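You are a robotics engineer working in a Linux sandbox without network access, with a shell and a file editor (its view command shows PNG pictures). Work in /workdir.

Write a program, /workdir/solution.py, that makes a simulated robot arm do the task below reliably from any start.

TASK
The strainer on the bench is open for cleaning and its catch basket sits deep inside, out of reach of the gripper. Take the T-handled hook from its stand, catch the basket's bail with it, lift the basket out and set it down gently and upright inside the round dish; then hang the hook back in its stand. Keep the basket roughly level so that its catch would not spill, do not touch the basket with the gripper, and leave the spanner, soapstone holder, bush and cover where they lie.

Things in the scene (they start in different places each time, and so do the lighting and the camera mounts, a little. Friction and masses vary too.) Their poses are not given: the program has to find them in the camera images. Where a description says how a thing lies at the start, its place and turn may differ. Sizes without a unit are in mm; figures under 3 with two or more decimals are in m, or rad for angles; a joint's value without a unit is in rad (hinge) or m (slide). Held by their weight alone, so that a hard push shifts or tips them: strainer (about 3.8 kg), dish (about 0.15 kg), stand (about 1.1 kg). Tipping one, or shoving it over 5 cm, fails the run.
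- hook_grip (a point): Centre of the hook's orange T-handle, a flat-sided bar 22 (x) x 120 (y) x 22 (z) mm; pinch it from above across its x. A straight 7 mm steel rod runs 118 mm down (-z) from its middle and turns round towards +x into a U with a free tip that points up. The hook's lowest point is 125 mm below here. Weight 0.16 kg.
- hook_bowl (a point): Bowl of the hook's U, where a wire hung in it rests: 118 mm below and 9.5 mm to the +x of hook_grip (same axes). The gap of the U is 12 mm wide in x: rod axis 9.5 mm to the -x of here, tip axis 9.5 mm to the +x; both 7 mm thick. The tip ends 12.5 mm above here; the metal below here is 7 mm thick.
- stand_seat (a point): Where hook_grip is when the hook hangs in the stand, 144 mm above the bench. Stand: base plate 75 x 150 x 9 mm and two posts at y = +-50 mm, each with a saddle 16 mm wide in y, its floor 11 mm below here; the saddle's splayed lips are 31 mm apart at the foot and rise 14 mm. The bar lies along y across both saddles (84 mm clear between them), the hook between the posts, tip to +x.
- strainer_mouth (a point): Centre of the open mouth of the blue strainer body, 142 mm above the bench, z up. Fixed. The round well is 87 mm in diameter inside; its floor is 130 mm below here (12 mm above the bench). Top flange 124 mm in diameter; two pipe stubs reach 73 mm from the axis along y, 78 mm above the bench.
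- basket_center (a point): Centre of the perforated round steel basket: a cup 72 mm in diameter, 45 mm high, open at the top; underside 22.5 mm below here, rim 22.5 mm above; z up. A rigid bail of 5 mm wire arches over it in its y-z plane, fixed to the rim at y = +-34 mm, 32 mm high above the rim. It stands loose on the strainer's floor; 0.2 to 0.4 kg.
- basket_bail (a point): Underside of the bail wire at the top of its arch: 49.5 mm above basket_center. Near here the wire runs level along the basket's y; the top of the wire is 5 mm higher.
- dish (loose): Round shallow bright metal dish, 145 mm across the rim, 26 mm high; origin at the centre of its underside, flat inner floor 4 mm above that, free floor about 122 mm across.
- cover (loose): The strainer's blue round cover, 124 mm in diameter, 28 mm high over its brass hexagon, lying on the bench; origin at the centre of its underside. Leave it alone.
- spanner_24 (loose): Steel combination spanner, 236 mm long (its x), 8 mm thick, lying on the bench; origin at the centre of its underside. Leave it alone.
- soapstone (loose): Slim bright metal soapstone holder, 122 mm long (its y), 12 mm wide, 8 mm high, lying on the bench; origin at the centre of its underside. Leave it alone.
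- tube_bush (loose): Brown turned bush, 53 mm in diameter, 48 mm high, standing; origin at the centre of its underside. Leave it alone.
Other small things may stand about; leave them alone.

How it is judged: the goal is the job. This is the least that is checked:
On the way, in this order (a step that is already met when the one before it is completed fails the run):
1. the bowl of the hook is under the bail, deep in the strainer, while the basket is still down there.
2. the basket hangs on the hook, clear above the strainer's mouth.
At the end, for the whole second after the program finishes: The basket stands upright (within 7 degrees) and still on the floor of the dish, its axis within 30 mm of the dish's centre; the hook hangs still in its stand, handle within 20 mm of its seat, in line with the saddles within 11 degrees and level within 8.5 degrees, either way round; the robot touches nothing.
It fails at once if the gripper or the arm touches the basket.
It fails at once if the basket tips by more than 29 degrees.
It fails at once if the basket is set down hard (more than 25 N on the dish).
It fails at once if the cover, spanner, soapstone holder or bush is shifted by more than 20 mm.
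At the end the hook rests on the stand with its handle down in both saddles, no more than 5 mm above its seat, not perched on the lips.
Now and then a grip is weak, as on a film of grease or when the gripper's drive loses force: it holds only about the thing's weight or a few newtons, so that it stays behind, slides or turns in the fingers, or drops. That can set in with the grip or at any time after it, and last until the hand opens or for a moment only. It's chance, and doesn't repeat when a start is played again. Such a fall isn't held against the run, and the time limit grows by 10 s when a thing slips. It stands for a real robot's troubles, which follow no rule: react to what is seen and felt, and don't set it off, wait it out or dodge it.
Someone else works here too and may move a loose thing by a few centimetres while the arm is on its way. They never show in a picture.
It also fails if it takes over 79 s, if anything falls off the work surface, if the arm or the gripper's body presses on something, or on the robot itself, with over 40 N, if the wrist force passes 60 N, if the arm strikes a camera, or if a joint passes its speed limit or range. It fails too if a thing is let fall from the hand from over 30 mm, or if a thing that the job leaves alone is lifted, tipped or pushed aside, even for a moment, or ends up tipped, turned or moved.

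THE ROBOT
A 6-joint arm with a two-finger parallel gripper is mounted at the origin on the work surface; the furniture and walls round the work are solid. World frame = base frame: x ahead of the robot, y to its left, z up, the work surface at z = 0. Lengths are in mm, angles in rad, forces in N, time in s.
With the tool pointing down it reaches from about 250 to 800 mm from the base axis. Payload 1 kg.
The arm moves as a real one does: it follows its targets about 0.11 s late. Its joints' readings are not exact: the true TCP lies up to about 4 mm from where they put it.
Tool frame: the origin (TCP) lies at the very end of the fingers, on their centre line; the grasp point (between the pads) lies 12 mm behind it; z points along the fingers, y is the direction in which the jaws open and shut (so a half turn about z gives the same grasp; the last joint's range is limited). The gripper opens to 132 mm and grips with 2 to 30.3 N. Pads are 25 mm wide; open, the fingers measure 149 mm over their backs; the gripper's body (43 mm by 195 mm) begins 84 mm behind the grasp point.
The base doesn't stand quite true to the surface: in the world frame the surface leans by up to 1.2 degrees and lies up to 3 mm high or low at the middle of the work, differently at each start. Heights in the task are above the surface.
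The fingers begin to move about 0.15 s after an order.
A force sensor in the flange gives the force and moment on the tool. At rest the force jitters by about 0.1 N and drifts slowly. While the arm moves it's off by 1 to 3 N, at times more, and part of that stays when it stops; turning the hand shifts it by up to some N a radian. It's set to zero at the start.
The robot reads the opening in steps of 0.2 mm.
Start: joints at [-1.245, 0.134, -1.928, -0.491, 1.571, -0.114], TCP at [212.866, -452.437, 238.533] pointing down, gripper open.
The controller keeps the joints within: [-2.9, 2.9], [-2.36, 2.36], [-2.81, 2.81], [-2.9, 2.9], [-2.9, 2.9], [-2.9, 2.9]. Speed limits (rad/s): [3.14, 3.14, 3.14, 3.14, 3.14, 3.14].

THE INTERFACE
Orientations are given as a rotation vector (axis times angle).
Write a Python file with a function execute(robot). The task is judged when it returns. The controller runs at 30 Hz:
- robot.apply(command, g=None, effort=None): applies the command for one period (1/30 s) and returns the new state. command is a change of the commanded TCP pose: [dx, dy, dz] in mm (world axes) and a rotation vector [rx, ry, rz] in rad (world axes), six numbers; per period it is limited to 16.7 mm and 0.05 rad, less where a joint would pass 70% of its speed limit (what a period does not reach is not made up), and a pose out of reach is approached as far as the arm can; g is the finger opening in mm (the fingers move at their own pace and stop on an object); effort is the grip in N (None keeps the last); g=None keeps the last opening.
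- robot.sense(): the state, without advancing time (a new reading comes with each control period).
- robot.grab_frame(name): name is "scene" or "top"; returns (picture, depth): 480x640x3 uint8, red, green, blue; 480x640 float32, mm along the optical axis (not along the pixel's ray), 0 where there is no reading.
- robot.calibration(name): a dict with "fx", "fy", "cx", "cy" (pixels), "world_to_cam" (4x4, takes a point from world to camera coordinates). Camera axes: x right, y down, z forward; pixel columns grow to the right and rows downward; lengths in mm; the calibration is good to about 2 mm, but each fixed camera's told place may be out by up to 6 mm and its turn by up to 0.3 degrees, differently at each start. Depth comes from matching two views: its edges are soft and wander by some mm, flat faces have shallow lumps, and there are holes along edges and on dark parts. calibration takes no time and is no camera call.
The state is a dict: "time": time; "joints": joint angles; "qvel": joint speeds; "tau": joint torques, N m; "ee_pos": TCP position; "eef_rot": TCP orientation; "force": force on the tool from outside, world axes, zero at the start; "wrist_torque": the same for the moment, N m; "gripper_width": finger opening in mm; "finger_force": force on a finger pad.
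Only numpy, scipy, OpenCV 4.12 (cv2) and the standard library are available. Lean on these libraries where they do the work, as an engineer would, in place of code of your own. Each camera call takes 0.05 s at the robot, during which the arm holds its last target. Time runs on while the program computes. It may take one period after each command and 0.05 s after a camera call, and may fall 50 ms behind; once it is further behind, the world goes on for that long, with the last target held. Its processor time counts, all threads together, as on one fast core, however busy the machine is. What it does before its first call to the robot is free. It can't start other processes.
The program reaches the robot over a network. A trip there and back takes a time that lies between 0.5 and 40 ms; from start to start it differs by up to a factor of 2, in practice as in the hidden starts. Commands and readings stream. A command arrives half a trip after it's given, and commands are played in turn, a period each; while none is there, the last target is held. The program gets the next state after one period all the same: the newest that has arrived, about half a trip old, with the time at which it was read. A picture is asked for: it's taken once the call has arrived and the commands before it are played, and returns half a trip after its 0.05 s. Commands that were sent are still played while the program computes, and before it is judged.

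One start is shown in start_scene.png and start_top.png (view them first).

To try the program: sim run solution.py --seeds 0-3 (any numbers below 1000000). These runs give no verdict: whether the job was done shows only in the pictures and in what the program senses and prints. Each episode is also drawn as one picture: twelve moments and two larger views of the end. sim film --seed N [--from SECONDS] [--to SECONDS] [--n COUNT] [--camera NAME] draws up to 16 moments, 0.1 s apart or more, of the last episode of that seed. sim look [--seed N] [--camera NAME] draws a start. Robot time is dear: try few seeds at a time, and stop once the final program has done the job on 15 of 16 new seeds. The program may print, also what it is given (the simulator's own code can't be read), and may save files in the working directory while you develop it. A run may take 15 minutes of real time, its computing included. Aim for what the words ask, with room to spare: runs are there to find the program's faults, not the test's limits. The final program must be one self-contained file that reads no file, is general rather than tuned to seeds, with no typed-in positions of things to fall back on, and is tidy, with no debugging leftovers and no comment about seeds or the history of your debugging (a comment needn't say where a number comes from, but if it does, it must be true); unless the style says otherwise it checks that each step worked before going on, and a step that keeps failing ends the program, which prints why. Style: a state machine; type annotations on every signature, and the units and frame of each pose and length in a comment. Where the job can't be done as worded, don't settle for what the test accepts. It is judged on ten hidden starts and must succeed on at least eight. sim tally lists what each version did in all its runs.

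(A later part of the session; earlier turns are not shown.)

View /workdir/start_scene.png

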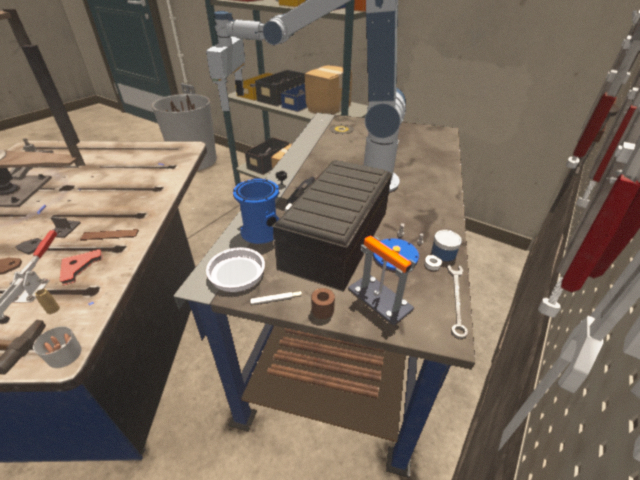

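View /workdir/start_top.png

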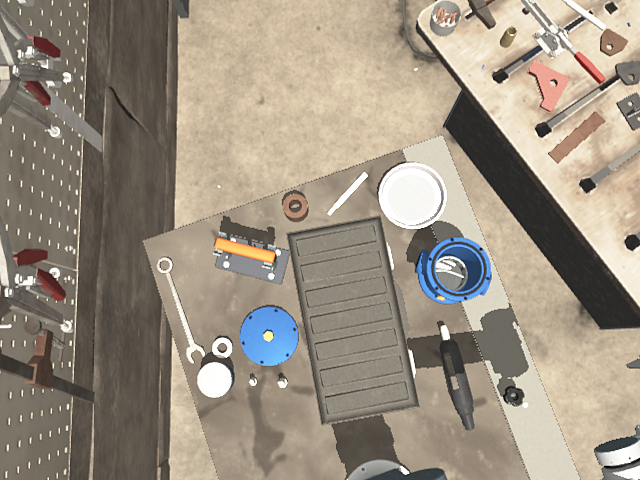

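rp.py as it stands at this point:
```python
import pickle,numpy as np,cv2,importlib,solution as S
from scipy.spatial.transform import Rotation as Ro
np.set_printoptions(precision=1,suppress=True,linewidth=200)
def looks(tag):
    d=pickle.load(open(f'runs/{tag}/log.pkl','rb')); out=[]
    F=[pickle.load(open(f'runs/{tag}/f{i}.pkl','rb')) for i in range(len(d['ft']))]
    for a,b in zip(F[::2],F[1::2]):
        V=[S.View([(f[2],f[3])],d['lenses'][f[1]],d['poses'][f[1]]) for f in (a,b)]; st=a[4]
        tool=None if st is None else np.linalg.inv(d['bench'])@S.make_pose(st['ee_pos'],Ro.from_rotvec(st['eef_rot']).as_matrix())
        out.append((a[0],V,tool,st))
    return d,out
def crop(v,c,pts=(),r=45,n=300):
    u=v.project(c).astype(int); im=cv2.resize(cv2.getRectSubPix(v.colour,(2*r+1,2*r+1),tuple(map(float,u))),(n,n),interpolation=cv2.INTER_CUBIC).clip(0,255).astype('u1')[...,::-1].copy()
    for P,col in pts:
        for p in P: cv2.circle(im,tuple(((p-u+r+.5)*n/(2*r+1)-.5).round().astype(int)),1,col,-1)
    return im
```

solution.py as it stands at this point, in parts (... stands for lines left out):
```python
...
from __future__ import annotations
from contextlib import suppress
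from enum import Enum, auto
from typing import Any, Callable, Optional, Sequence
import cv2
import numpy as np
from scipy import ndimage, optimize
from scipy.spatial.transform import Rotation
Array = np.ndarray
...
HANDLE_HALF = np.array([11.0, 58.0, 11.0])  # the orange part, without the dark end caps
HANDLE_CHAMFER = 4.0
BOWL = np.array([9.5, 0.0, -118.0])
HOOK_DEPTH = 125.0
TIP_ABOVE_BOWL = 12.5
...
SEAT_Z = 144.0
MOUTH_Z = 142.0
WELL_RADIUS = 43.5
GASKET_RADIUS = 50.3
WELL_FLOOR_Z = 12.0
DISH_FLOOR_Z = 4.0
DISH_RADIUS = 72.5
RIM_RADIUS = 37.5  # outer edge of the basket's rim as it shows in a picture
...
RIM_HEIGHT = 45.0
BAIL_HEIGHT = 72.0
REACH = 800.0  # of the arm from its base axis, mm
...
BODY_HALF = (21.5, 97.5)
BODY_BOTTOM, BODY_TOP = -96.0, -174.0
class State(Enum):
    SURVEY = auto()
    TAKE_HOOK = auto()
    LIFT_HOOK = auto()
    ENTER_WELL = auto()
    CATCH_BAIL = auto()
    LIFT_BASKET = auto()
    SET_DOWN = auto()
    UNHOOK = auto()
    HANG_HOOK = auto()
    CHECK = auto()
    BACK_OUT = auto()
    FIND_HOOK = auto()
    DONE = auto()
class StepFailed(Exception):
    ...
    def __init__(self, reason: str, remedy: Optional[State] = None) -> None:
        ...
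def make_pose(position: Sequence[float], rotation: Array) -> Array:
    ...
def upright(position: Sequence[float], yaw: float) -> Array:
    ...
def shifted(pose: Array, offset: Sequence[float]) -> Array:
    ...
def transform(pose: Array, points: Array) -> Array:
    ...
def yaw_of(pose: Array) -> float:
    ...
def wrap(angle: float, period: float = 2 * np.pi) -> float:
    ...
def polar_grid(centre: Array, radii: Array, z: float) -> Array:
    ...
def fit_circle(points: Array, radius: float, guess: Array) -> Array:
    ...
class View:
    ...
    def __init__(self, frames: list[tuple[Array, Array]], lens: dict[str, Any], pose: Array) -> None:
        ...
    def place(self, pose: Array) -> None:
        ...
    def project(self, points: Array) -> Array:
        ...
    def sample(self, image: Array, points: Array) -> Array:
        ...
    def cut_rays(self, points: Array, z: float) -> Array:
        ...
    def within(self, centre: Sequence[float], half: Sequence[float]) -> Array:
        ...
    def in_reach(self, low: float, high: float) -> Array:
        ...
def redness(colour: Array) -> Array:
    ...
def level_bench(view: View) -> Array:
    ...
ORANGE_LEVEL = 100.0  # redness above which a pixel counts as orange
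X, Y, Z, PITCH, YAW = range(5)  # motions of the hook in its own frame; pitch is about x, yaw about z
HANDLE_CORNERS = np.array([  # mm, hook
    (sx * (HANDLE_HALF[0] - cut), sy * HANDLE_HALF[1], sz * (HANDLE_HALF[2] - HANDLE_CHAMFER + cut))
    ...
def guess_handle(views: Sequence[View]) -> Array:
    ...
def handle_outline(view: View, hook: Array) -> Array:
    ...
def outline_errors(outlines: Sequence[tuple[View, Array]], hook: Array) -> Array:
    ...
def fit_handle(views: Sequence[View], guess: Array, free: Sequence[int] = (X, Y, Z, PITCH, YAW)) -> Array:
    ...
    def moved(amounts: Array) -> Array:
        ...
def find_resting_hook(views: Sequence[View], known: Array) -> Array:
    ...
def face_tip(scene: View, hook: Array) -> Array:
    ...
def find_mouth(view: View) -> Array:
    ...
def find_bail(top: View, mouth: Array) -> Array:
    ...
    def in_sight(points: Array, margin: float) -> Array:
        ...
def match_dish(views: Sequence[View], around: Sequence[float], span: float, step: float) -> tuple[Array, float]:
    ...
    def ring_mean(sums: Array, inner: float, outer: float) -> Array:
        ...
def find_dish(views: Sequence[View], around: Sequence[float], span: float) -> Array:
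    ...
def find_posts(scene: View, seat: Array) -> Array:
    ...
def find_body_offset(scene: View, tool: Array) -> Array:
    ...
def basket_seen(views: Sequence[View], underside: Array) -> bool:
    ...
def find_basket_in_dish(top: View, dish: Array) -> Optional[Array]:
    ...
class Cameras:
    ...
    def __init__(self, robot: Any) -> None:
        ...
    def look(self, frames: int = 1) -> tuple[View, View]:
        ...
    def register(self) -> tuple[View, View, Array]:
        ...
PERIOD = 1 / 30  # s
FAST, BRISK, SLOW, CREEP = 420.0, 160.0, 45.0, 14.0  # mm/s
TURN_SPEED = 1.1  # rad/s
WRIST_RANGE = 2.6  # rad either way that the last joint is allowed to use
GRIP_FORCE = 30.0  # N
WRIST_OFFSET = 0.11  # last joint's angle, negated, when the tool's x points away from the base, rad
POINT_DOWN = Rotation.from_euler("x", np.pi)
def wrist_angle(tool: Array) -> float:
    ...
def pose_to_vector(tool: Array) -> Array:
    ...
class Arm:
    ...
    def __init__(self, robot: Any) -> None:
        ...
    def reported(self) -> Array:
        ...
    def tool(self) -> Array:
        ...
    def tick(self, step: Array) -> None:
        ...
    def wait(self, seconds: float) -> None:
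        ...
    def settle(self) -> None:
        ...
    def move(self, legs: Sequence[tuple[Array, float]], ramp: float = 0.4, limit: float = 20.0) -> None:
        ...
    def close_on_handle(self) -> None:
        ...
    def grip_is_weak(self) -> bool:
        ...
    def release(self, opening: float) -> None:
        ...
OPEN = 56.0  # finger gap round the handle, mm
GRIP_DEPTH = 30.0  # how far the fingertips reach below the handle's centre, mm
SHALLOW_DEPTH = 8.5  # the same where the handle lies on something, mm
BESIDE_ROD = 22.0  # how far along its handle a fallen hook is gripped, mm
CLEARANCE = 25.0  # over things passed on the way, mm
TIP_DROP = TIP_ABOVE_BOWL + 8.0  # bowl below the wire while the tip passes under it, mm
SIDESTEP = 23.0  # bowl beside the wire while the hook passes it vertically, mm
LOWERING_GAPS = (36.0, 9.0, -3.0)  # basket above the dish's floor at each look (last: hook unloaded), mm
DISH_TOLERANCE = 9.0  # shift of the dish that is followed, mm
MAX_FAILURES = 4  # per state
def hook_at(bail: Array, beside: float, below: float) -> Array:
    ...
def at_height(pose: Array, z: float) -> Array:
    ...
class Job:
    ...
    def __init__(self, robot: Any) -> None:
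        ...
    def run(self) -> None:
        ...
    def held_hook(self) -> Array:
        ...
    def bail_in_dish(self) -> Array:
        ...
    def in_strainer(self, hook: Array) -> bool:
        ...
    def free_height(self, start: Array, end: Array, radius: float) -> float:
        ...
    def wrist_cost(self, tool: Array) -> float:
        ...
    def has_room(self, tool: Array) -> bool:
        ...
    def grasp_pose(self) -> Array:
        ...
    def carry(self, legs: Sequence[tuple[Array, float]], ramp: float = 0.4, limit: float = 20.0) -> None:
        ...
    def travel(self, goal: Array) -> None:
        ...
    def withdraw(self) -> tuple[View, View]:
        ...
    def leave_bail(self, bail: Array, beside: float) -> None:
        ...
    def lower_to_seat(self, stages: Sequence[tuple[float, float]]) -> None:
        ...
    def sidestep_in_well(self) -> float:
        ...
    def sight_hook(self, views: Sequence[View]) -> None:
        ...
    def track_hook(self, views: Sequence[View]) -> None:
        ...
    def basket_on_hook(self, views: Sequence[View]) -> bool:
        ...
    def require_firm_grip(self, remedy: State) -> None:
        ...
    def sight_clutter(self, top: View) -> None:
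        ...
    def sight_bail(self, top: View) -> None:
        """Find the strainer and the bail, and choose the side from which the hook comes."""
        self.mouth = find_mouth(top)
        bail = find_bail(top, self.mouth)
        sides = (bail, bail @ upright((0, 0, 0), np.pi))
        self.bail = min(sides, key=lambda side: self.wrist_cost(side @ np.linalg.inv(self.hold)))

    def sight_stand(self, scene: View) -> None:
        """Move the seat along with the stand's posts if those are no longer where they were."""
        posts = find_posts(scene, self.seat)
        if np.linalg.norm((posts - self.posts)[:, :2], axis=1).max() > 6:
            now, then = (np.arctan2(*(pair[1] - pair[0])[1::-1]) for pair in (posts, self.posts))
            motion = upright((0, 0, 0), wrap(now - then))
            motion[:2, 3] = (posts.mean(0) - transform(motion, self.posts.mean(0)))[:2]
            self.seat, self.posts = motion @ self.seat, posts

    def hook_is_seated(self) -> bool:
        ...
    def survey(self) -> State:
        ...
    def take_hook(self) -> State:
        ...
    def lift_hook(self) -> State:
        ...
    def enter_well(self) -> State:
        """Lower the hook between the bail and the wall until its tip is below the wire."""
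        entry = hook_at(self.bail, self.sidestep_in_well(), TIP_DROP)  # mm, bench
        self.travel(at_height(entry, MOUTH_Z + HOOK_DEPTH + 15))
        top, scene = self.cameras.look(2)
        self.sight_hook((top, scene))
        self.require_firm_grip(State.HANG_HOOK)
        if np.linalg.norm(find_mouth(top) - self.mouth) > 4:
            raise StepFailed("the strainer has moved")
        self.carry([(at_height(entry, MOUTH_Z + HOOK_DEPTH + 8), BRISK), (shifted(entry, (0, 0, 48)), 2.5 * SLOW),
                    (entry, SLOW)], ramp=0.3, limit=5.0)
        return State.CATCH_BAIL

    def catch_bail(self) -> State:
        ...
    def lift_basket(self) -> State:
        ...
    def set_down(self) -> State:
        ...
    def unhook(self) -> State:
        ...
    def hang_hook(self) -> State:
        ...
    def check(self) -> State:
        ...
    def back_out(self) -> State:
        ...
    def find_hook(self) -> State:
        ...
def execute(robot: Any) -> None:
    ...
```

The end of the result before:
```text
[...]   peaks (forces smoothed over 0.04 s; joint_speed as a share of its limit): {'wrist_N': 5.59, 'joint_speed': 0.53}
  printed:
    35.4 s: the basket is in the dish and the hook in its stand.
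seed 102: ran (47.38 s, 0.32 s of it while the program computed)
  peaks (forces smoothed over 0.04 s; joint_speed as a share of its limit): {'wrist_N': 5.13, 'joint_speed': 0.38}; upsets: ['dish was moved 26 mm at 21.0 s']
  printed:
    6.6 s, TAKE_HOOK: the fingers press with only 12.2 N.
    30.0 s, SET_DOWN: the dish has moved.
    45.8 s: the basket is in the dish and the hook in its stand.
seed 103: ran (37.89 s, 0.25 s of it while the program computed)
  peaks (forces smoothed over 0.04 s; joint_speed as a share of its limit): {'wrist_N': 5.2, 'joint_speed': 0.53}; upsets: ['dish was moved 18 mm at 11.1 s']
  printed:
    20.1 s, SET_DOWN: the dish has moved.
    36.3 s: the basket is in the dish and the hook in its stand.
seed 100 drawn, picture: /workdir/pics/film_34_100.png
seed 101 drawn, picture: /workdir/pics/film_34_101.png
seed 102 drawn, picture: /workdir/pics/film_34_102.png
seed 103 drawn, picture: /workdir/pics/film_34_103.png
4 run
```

```bash
cd /workdir; sim run solution.py --seeds 104-109 | grep -v drawn
```

```text
seed 104: ran (36.2 s, 0.28 s of it while the program computed)
  peaks (forces smoothed over 0.04 s; joint_speed as a share of its limit): {'wrist_N': 5.53, 'joint_speed': 0.51}
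  printed:
    34.7 s: the basket is in the dish and the hook in its stand.
seed 105: ran (37.03 s, 0.19 s of it while the program computed)
  peaks (forces smoothed over 0.04 s; joint_speed as a share of its limit): {'wrist_N': 5.2, 'joint_speed': 0.52}; upsets: ['dish was moved 29 mm at 19.6 s']
  printed:
    20.0 s, SET_DOWN: the dish has moved.
    35.5 s: the basket is in the dish and the hook in its stand.
seed 106: ran (37.31 s, 0.21 s of it while the program computed)
  peaks (forces smoothed over 0.04 s; joint_speed as a share of its limit): {'wrist_N': 4.4, 'joint_speed': 0.53}
  printed:
    35.8 s: the basket is in the dish and the hook in its stand.
seed 107: ran (36.23 s, 0.2 s of it while the program computed)
  peaks (forces smoothed over 0.04 s; joint_speed as a share of its limit): {'wrist_N': 4.76, 'joint_speed': 0.54}
  printed:
    34.7 s: the basket is in the dish and the hook in its stand.
seed 108: ran (37.27 s, 0.17 s of it while the program computed)
  peaks (forces smoothed over 0.04 s; joint_speed as a share of its limit): {'wrist_N': 4.16, 'joint_speed': 0.5}; upsets: ['dish was moved 27 mm at 12.1 s']
  printed:
    20.0 s, SET_DOWN: the dish has moved.
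    35.8 s: the basket is in the dish and the hook in its stand.
seed 109: ran (36.61 s, 0.21 s of it while the program computed)
  peaks (forces smoothed over 0.04 s; joint_speed as a share of its limit): {'wrist_N': 5.7, 'joint_speed': 0.41}
  printed:
    35.1 s: the basket is in the dish and the hook in its stand.
6 run
```

```bash
cd /workdir; sim run solution.py --seeds 110-115 | grep -v drawn; python3 - <<'E'
import cv2,numpy as np,glob
t=[cv2.imread(glob.glob(f'pics/film_*_{k}.png')[0])[675:] for k in range(100,116)]
for name,sl in (('a',np.s_[100:330,130:490]),('b',np.s_[140:370,720:1080])):
    cv2.imwrite(name+'.png',np.vstack([np.hstack([cv2.resize(x[sl],None,fx=1.35,fy=1.35) for x in t[i:i+4]]) for i in range(0,16,4)]))
E
sim film --seed 105 --from 14 --to 28 --n 16
```

View /workdir/a.png

View /workdir/b.png

```text
seed 110: ran (36.78 s, 0.2 s of it while the program computed)
  peaks (forces smoothed over 0.04 s; joint_speed as a share of its limit): {'wrist_N': 5.31, 'joint_speed': 0.39}
  printed:
    35.3 s: the basket is in the dish and the hook in its stand.
seed 111: ran (36.21 s, 0.14 s of it while the program computed)
  peaks (forces smoothed over 0.04 s; joint_speed as a share of its limit): {'wrist_N': 5.03, 'joint_speed': 0.5}
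  printed:
    34.7 s: the basket is in the dish and the hook in its stand.
seed 112: ran (36.82 s, 0.26 s of it while the program computed)
  peaks (forces smoothed over 0.04 s; joint_speed as a share of its limit): {'wrist_N': 5.4, 'joint_speed': 0.53}
  printed:
    35.2 s: the basket is in the dish and the hook in its stand.
seed 113: ran (36.15 s, 0.17 s of it while the program computed)
  peaks (forces smoothed over 0.04 s; joint_speed as a share of its limit): {'wrist_N': 2.8, 'joint_speed': 0.53}
  printed:
    9.9 s, ENTER_WELL: the strainer's flange is hidden.
    15.0 s, ENTER_WELL: the grip on the hook is not firm.
    29.5 s, ENTER_WELL: the strainer's flange is hidden.
    34.6 s, ENTER_WELL: the strainer's flange is hidden.
    Giving up: ENTER_WELL failed 4 times.
seed 114: ran (36.02 s, 0.22 s of it while the program computed)
  peaks (forces smoothed over 0.04 s; joint_speed as a share of its limit): {'wrist_N': 4.25, 'joint_speed': 0.54}
  printed:
    34.5 s: the basket is in the dish and the hook in its stand.
seed 115: ran (36.2 s, 0.11 s of it while the program computed)
  peaks (forces smoothed over 0.04 s; joint_speed as a share of its limit): {'wrist_N': 4.64, 'joint_speed': 0.55}
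  printed:
    34.7 s: the basket is in the dish and the hook in its stand.
6 run
picture: /workdir/pics/part_3_105.png
```

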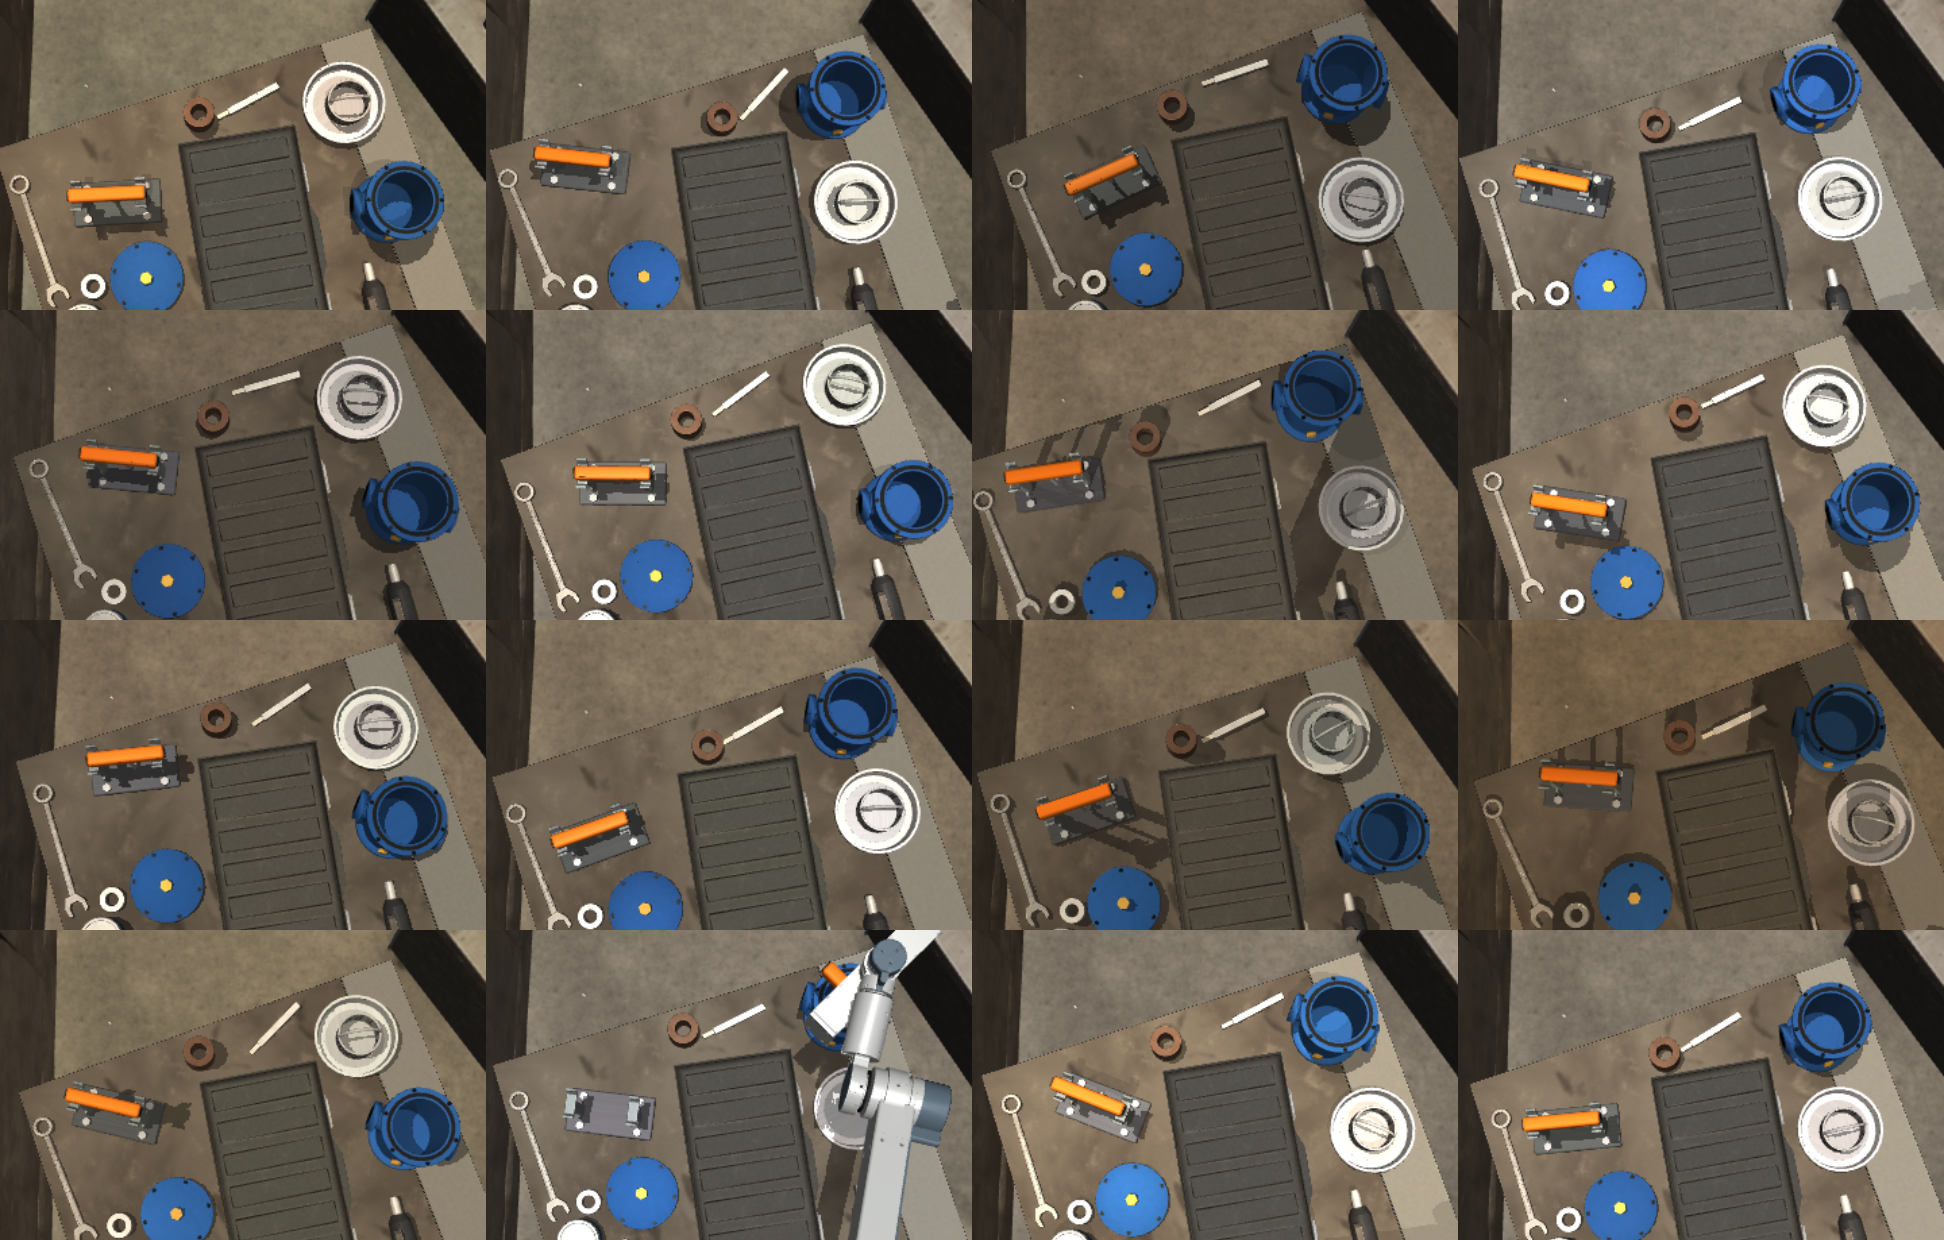

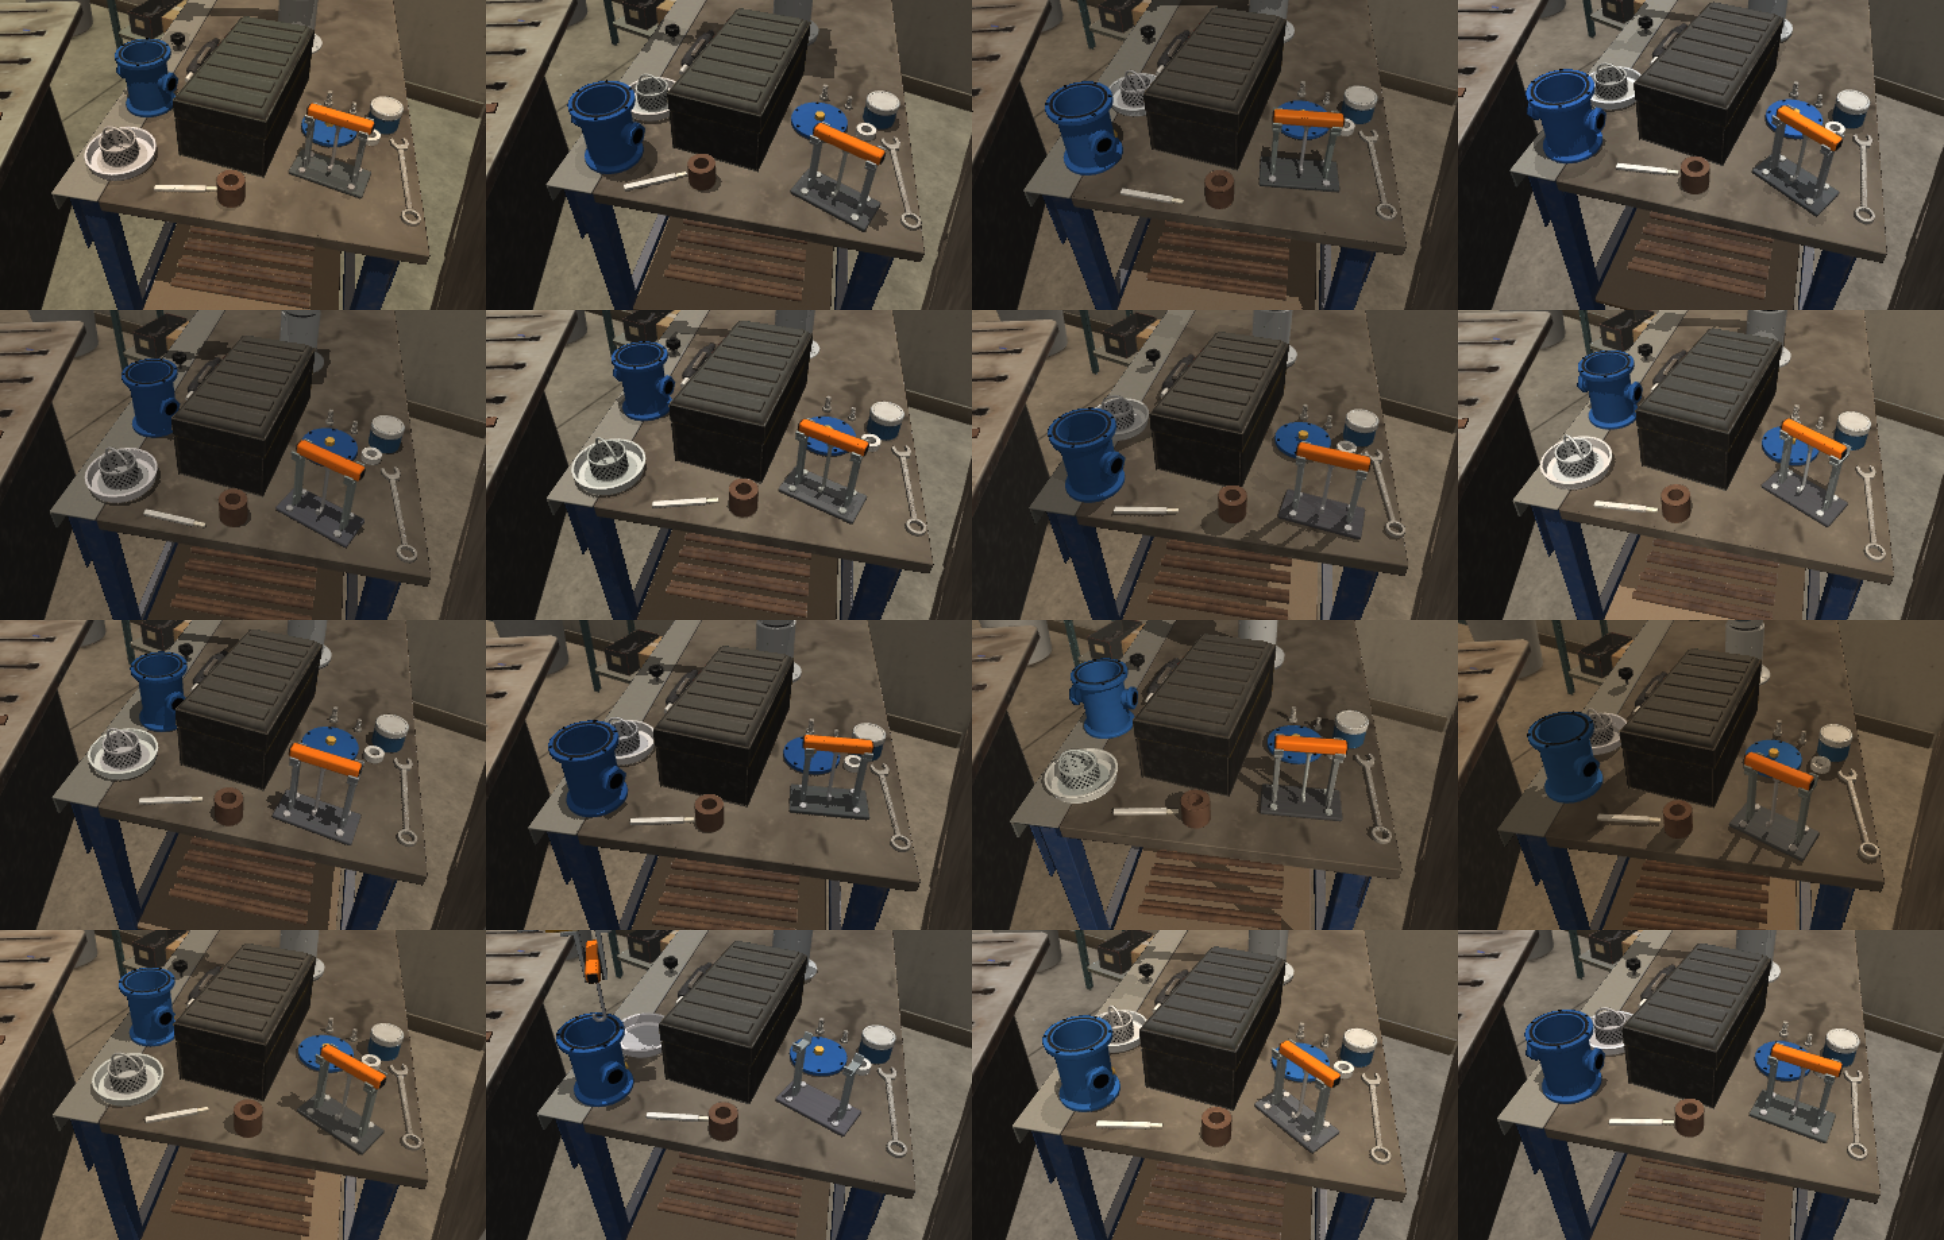

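```bash
cd /workdir; python3 - <<'E'
s=open('solution.py').read()
def rep(a,b):
    global s
    assert s.count(a)==1,(s.count(a),a); s=s.replace(a,b)
rep('''        if np.linalg.norm(find_mouth(top) - self.mouth) > 4:
            raise StepFailed("the strainer has moved")
''','''        if not any(self.mouth_is_in_place(view) for view in (top, scene)):
            raise StepFailed("the strainer is no longer seen where it was")
''')
rep('''    def sight_stand(''','''    def mouth_is_in_place(self, view: View) -> bool:
        """Whether this view shows the strainer's mouth where it was found; the hand may hide it from one camera."""
        with suppress(StepFailed):
            return bool(np.linalg.norm(find_mouth(view) - self.mouth) < 4)
        return False

    def sight_stand(''')
open('solution.py','w').write(s)
E
sim run dev.py --seeds 113; t=$(ls -t runs | head -1); cat runs/$t/ev.txt
cat > t12.py <<'E'
from rp import *
import sys
d,Ls=looks(sys.argv[1]); r0=[];r1=[]
for t,V,tool,st in Ls[2:11]:
    g=tool@S.make_pose((0,0,-30),np.array([[0,-1,0],[-1,0,0],[0,0,-1.]]))
    o=[]
    for fr in ((0,1,2,3),(0,1,2)):
        h=S.fit_handle(V,g,fr); e=np.linalg.inv(g)@h; ol=[(v,S.handle_outline(v,g)) for v in V]
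        o.append((e[:3,3],Ro.from_matrix(e[:3,:3]).as_euler('xyz',degrees=True)[0].round(1),np.mean(abs(S.outline_errors(ol,h))<1).round(2)))
    print(round(t,1),*o)
    for v,r in zip(V,(r0,r1)): r.append(crop(v,h[:3,3],[(S.handle_outline(v,g),(0,255,0)),(v.project(S.transform(h,S.HANDLE_CORNERS)),(255,0,0))],50,220))
cv2.imwrite('a.png',np.vstack([np.hstack(r0),np.hstack(r1)]))
E
python3 t12.py $t
```

View /workdir/a.png

View /workdir/pics/part_3_105.png

```text
seed 113: ran (35.94 s, 0.25 s of it while the program computed)
  peaks (forces smoothed over 0.04 s; joint_speed as a share of its limit): {'wrist_N': 5.32, 'joint_speed': 0.53}
  printed:
    34.4 s: the basket is in the dish and the hook in its stand.
    tag 3670_20
seed 113 drawn, picture: /workdir/pics/film_47_113.png
1 run
  0.0 survey
  0.0    find_resting_hook [467.4 297.9 144. ] [ 0.   0.  -5.4]
  0.0    find_posts [469.3 251.9  92.2 480.3 351.2  90.3]
  0.0    find_dish [ 488. -128.    4.]
  0.0 take_hook
  3.1    find_body_offset [3.7 0.3 3.5]
  3.1    find_resting_hook [467.4 297.9 144. ] [ 0.   0.  -5.4]
  6.3 lift_hook
  7.8    sight_hook [-1.8  0.2  1.2] [-0.  0. -0.]
  7.8    sight_bail [648.8 -96.7 142. ] [647.2 -96.5  84. ] [  0.   0. -44.]
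  7.8 enter_well
  9.9    sight_hook [ 1.  -1.7 -0. ] [-0.  0. -0.]
 12.1 catch_bail
 12.1    sight_hook [ 1.8 -0.4 -0.8] [-0.  0. -0.]
 13.1 lift_basket
 14.7    sight_hook [ 1.9 -1.3 -1.2] [-0.  0.  0.]
 16.6    sight_hook [ 4.9 -1.2 -8.2] [-10.9   0.    0. ]
 16.6    basket_seen [ True]
 16.6 set_down
 19.7    sight_hook [-0.  -4.9 -0.3] [0.7 0.  0. ]
 19.7    find_dish [ 490. -126.    4.]
 21.0    sight_hook [-0.1 -1.   1.1] [0.7 0.  0. ]
 21.0    find_dish [ 488. -126.    4.]
 22.5    sight_hook [ 0.1 -1.4  1.2] [0.7 0.  0. ]
 22.5    find_dish [ 488. -126.    4.]
 22.5 unhook
 25.2    sight_hook [-0.4 -1.4  0.1] [0.7 0.  0. ]
 25.2    basket_seen [False]
 25.2 hang_hook
 27.5    sight_hook [-1.3  0.4  0.5] [0.7 0.  0. ]
 27.5    find_posts [469.9 251.8  93.1 481.4 351.   94.4]
 29.0    sight_hook [-0.5  0.   0.1] [0.7 0.  0. ]
 29.0    find_posts [469.5 251.5  93.7 481.5 351.6  92. ]
 31.0 check
 34.4    find_resting_hook [467.4 297.9 144. ] [ 0.   0.  -5.4]
 34.4    find_dish [ 488. -128.    4.]
 34.4    find_basket_in_dish [ 490.6 -128.1]
7.8 (array([-1.8,  0.4,  1. ]), np.float64(-0.1), np.float64(0.76)) (array([-1.8,  0.4,  1. ]), np.float64(-0.0), np.float64(0.76))
9.9 (array([ 1.5, -1.5, -1.4]), np.float64(-1.5), np.float64(0.71)) (array([ 0.9, -1.5, -0.1]), np.float64(0.0), np.float64(0.69))
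12.1 (array([ 2.5, -0.1, -2.8]), np.float64(-2.4), np.float64(0.73)) (array([ 1.8, -0.1, -1. ]), np.float64(-0.0), np.float64(0.73))
14.7 (array([ 4.7, -0.8, -6.5]), np.float64(-6.8), np.float64(0.66)) (array([ 1.9, -1. , -1.4]), np.float64(0.0), np.float64(0.62))
16.6 (array([ 4.9, -0.9, -8.3]), np.float64(-10.8), np.float64(0.52)) (array([ 4.3, -1.6,  0.8]), np.float64(0.0), np.float64(0.45))
19.7 (array([-0.1, -4.6, -0.4]), np.float64(0.9), np.float64(0.66)) (array([ 0.1, -4.8, -1.1]), np.float64(0.0), np.float64(0.65))
21.0 (array([ 0.1, -0.7, -0.8]), np.float64(-1.7), np.float64(0.72)) (array([-0.1, -0.7,  0.5]), np.float64(0.0), np.float64(0.72))
22.5 (array([ 0.1, -0.9,  0.3]), np.float64(-0.4), np.float64(0.74)) (array([ 0.1, -1. ,  0.5]), np.float64(0.0), np.float64(0.74))
25.2 (array([-0.3, -1. , -0.7]), np.float64(-0.2), np.float64(0.7)) (array([-0.3, -1.1, -0.6]), np.float64(0.0), np.float64(0.7))
```

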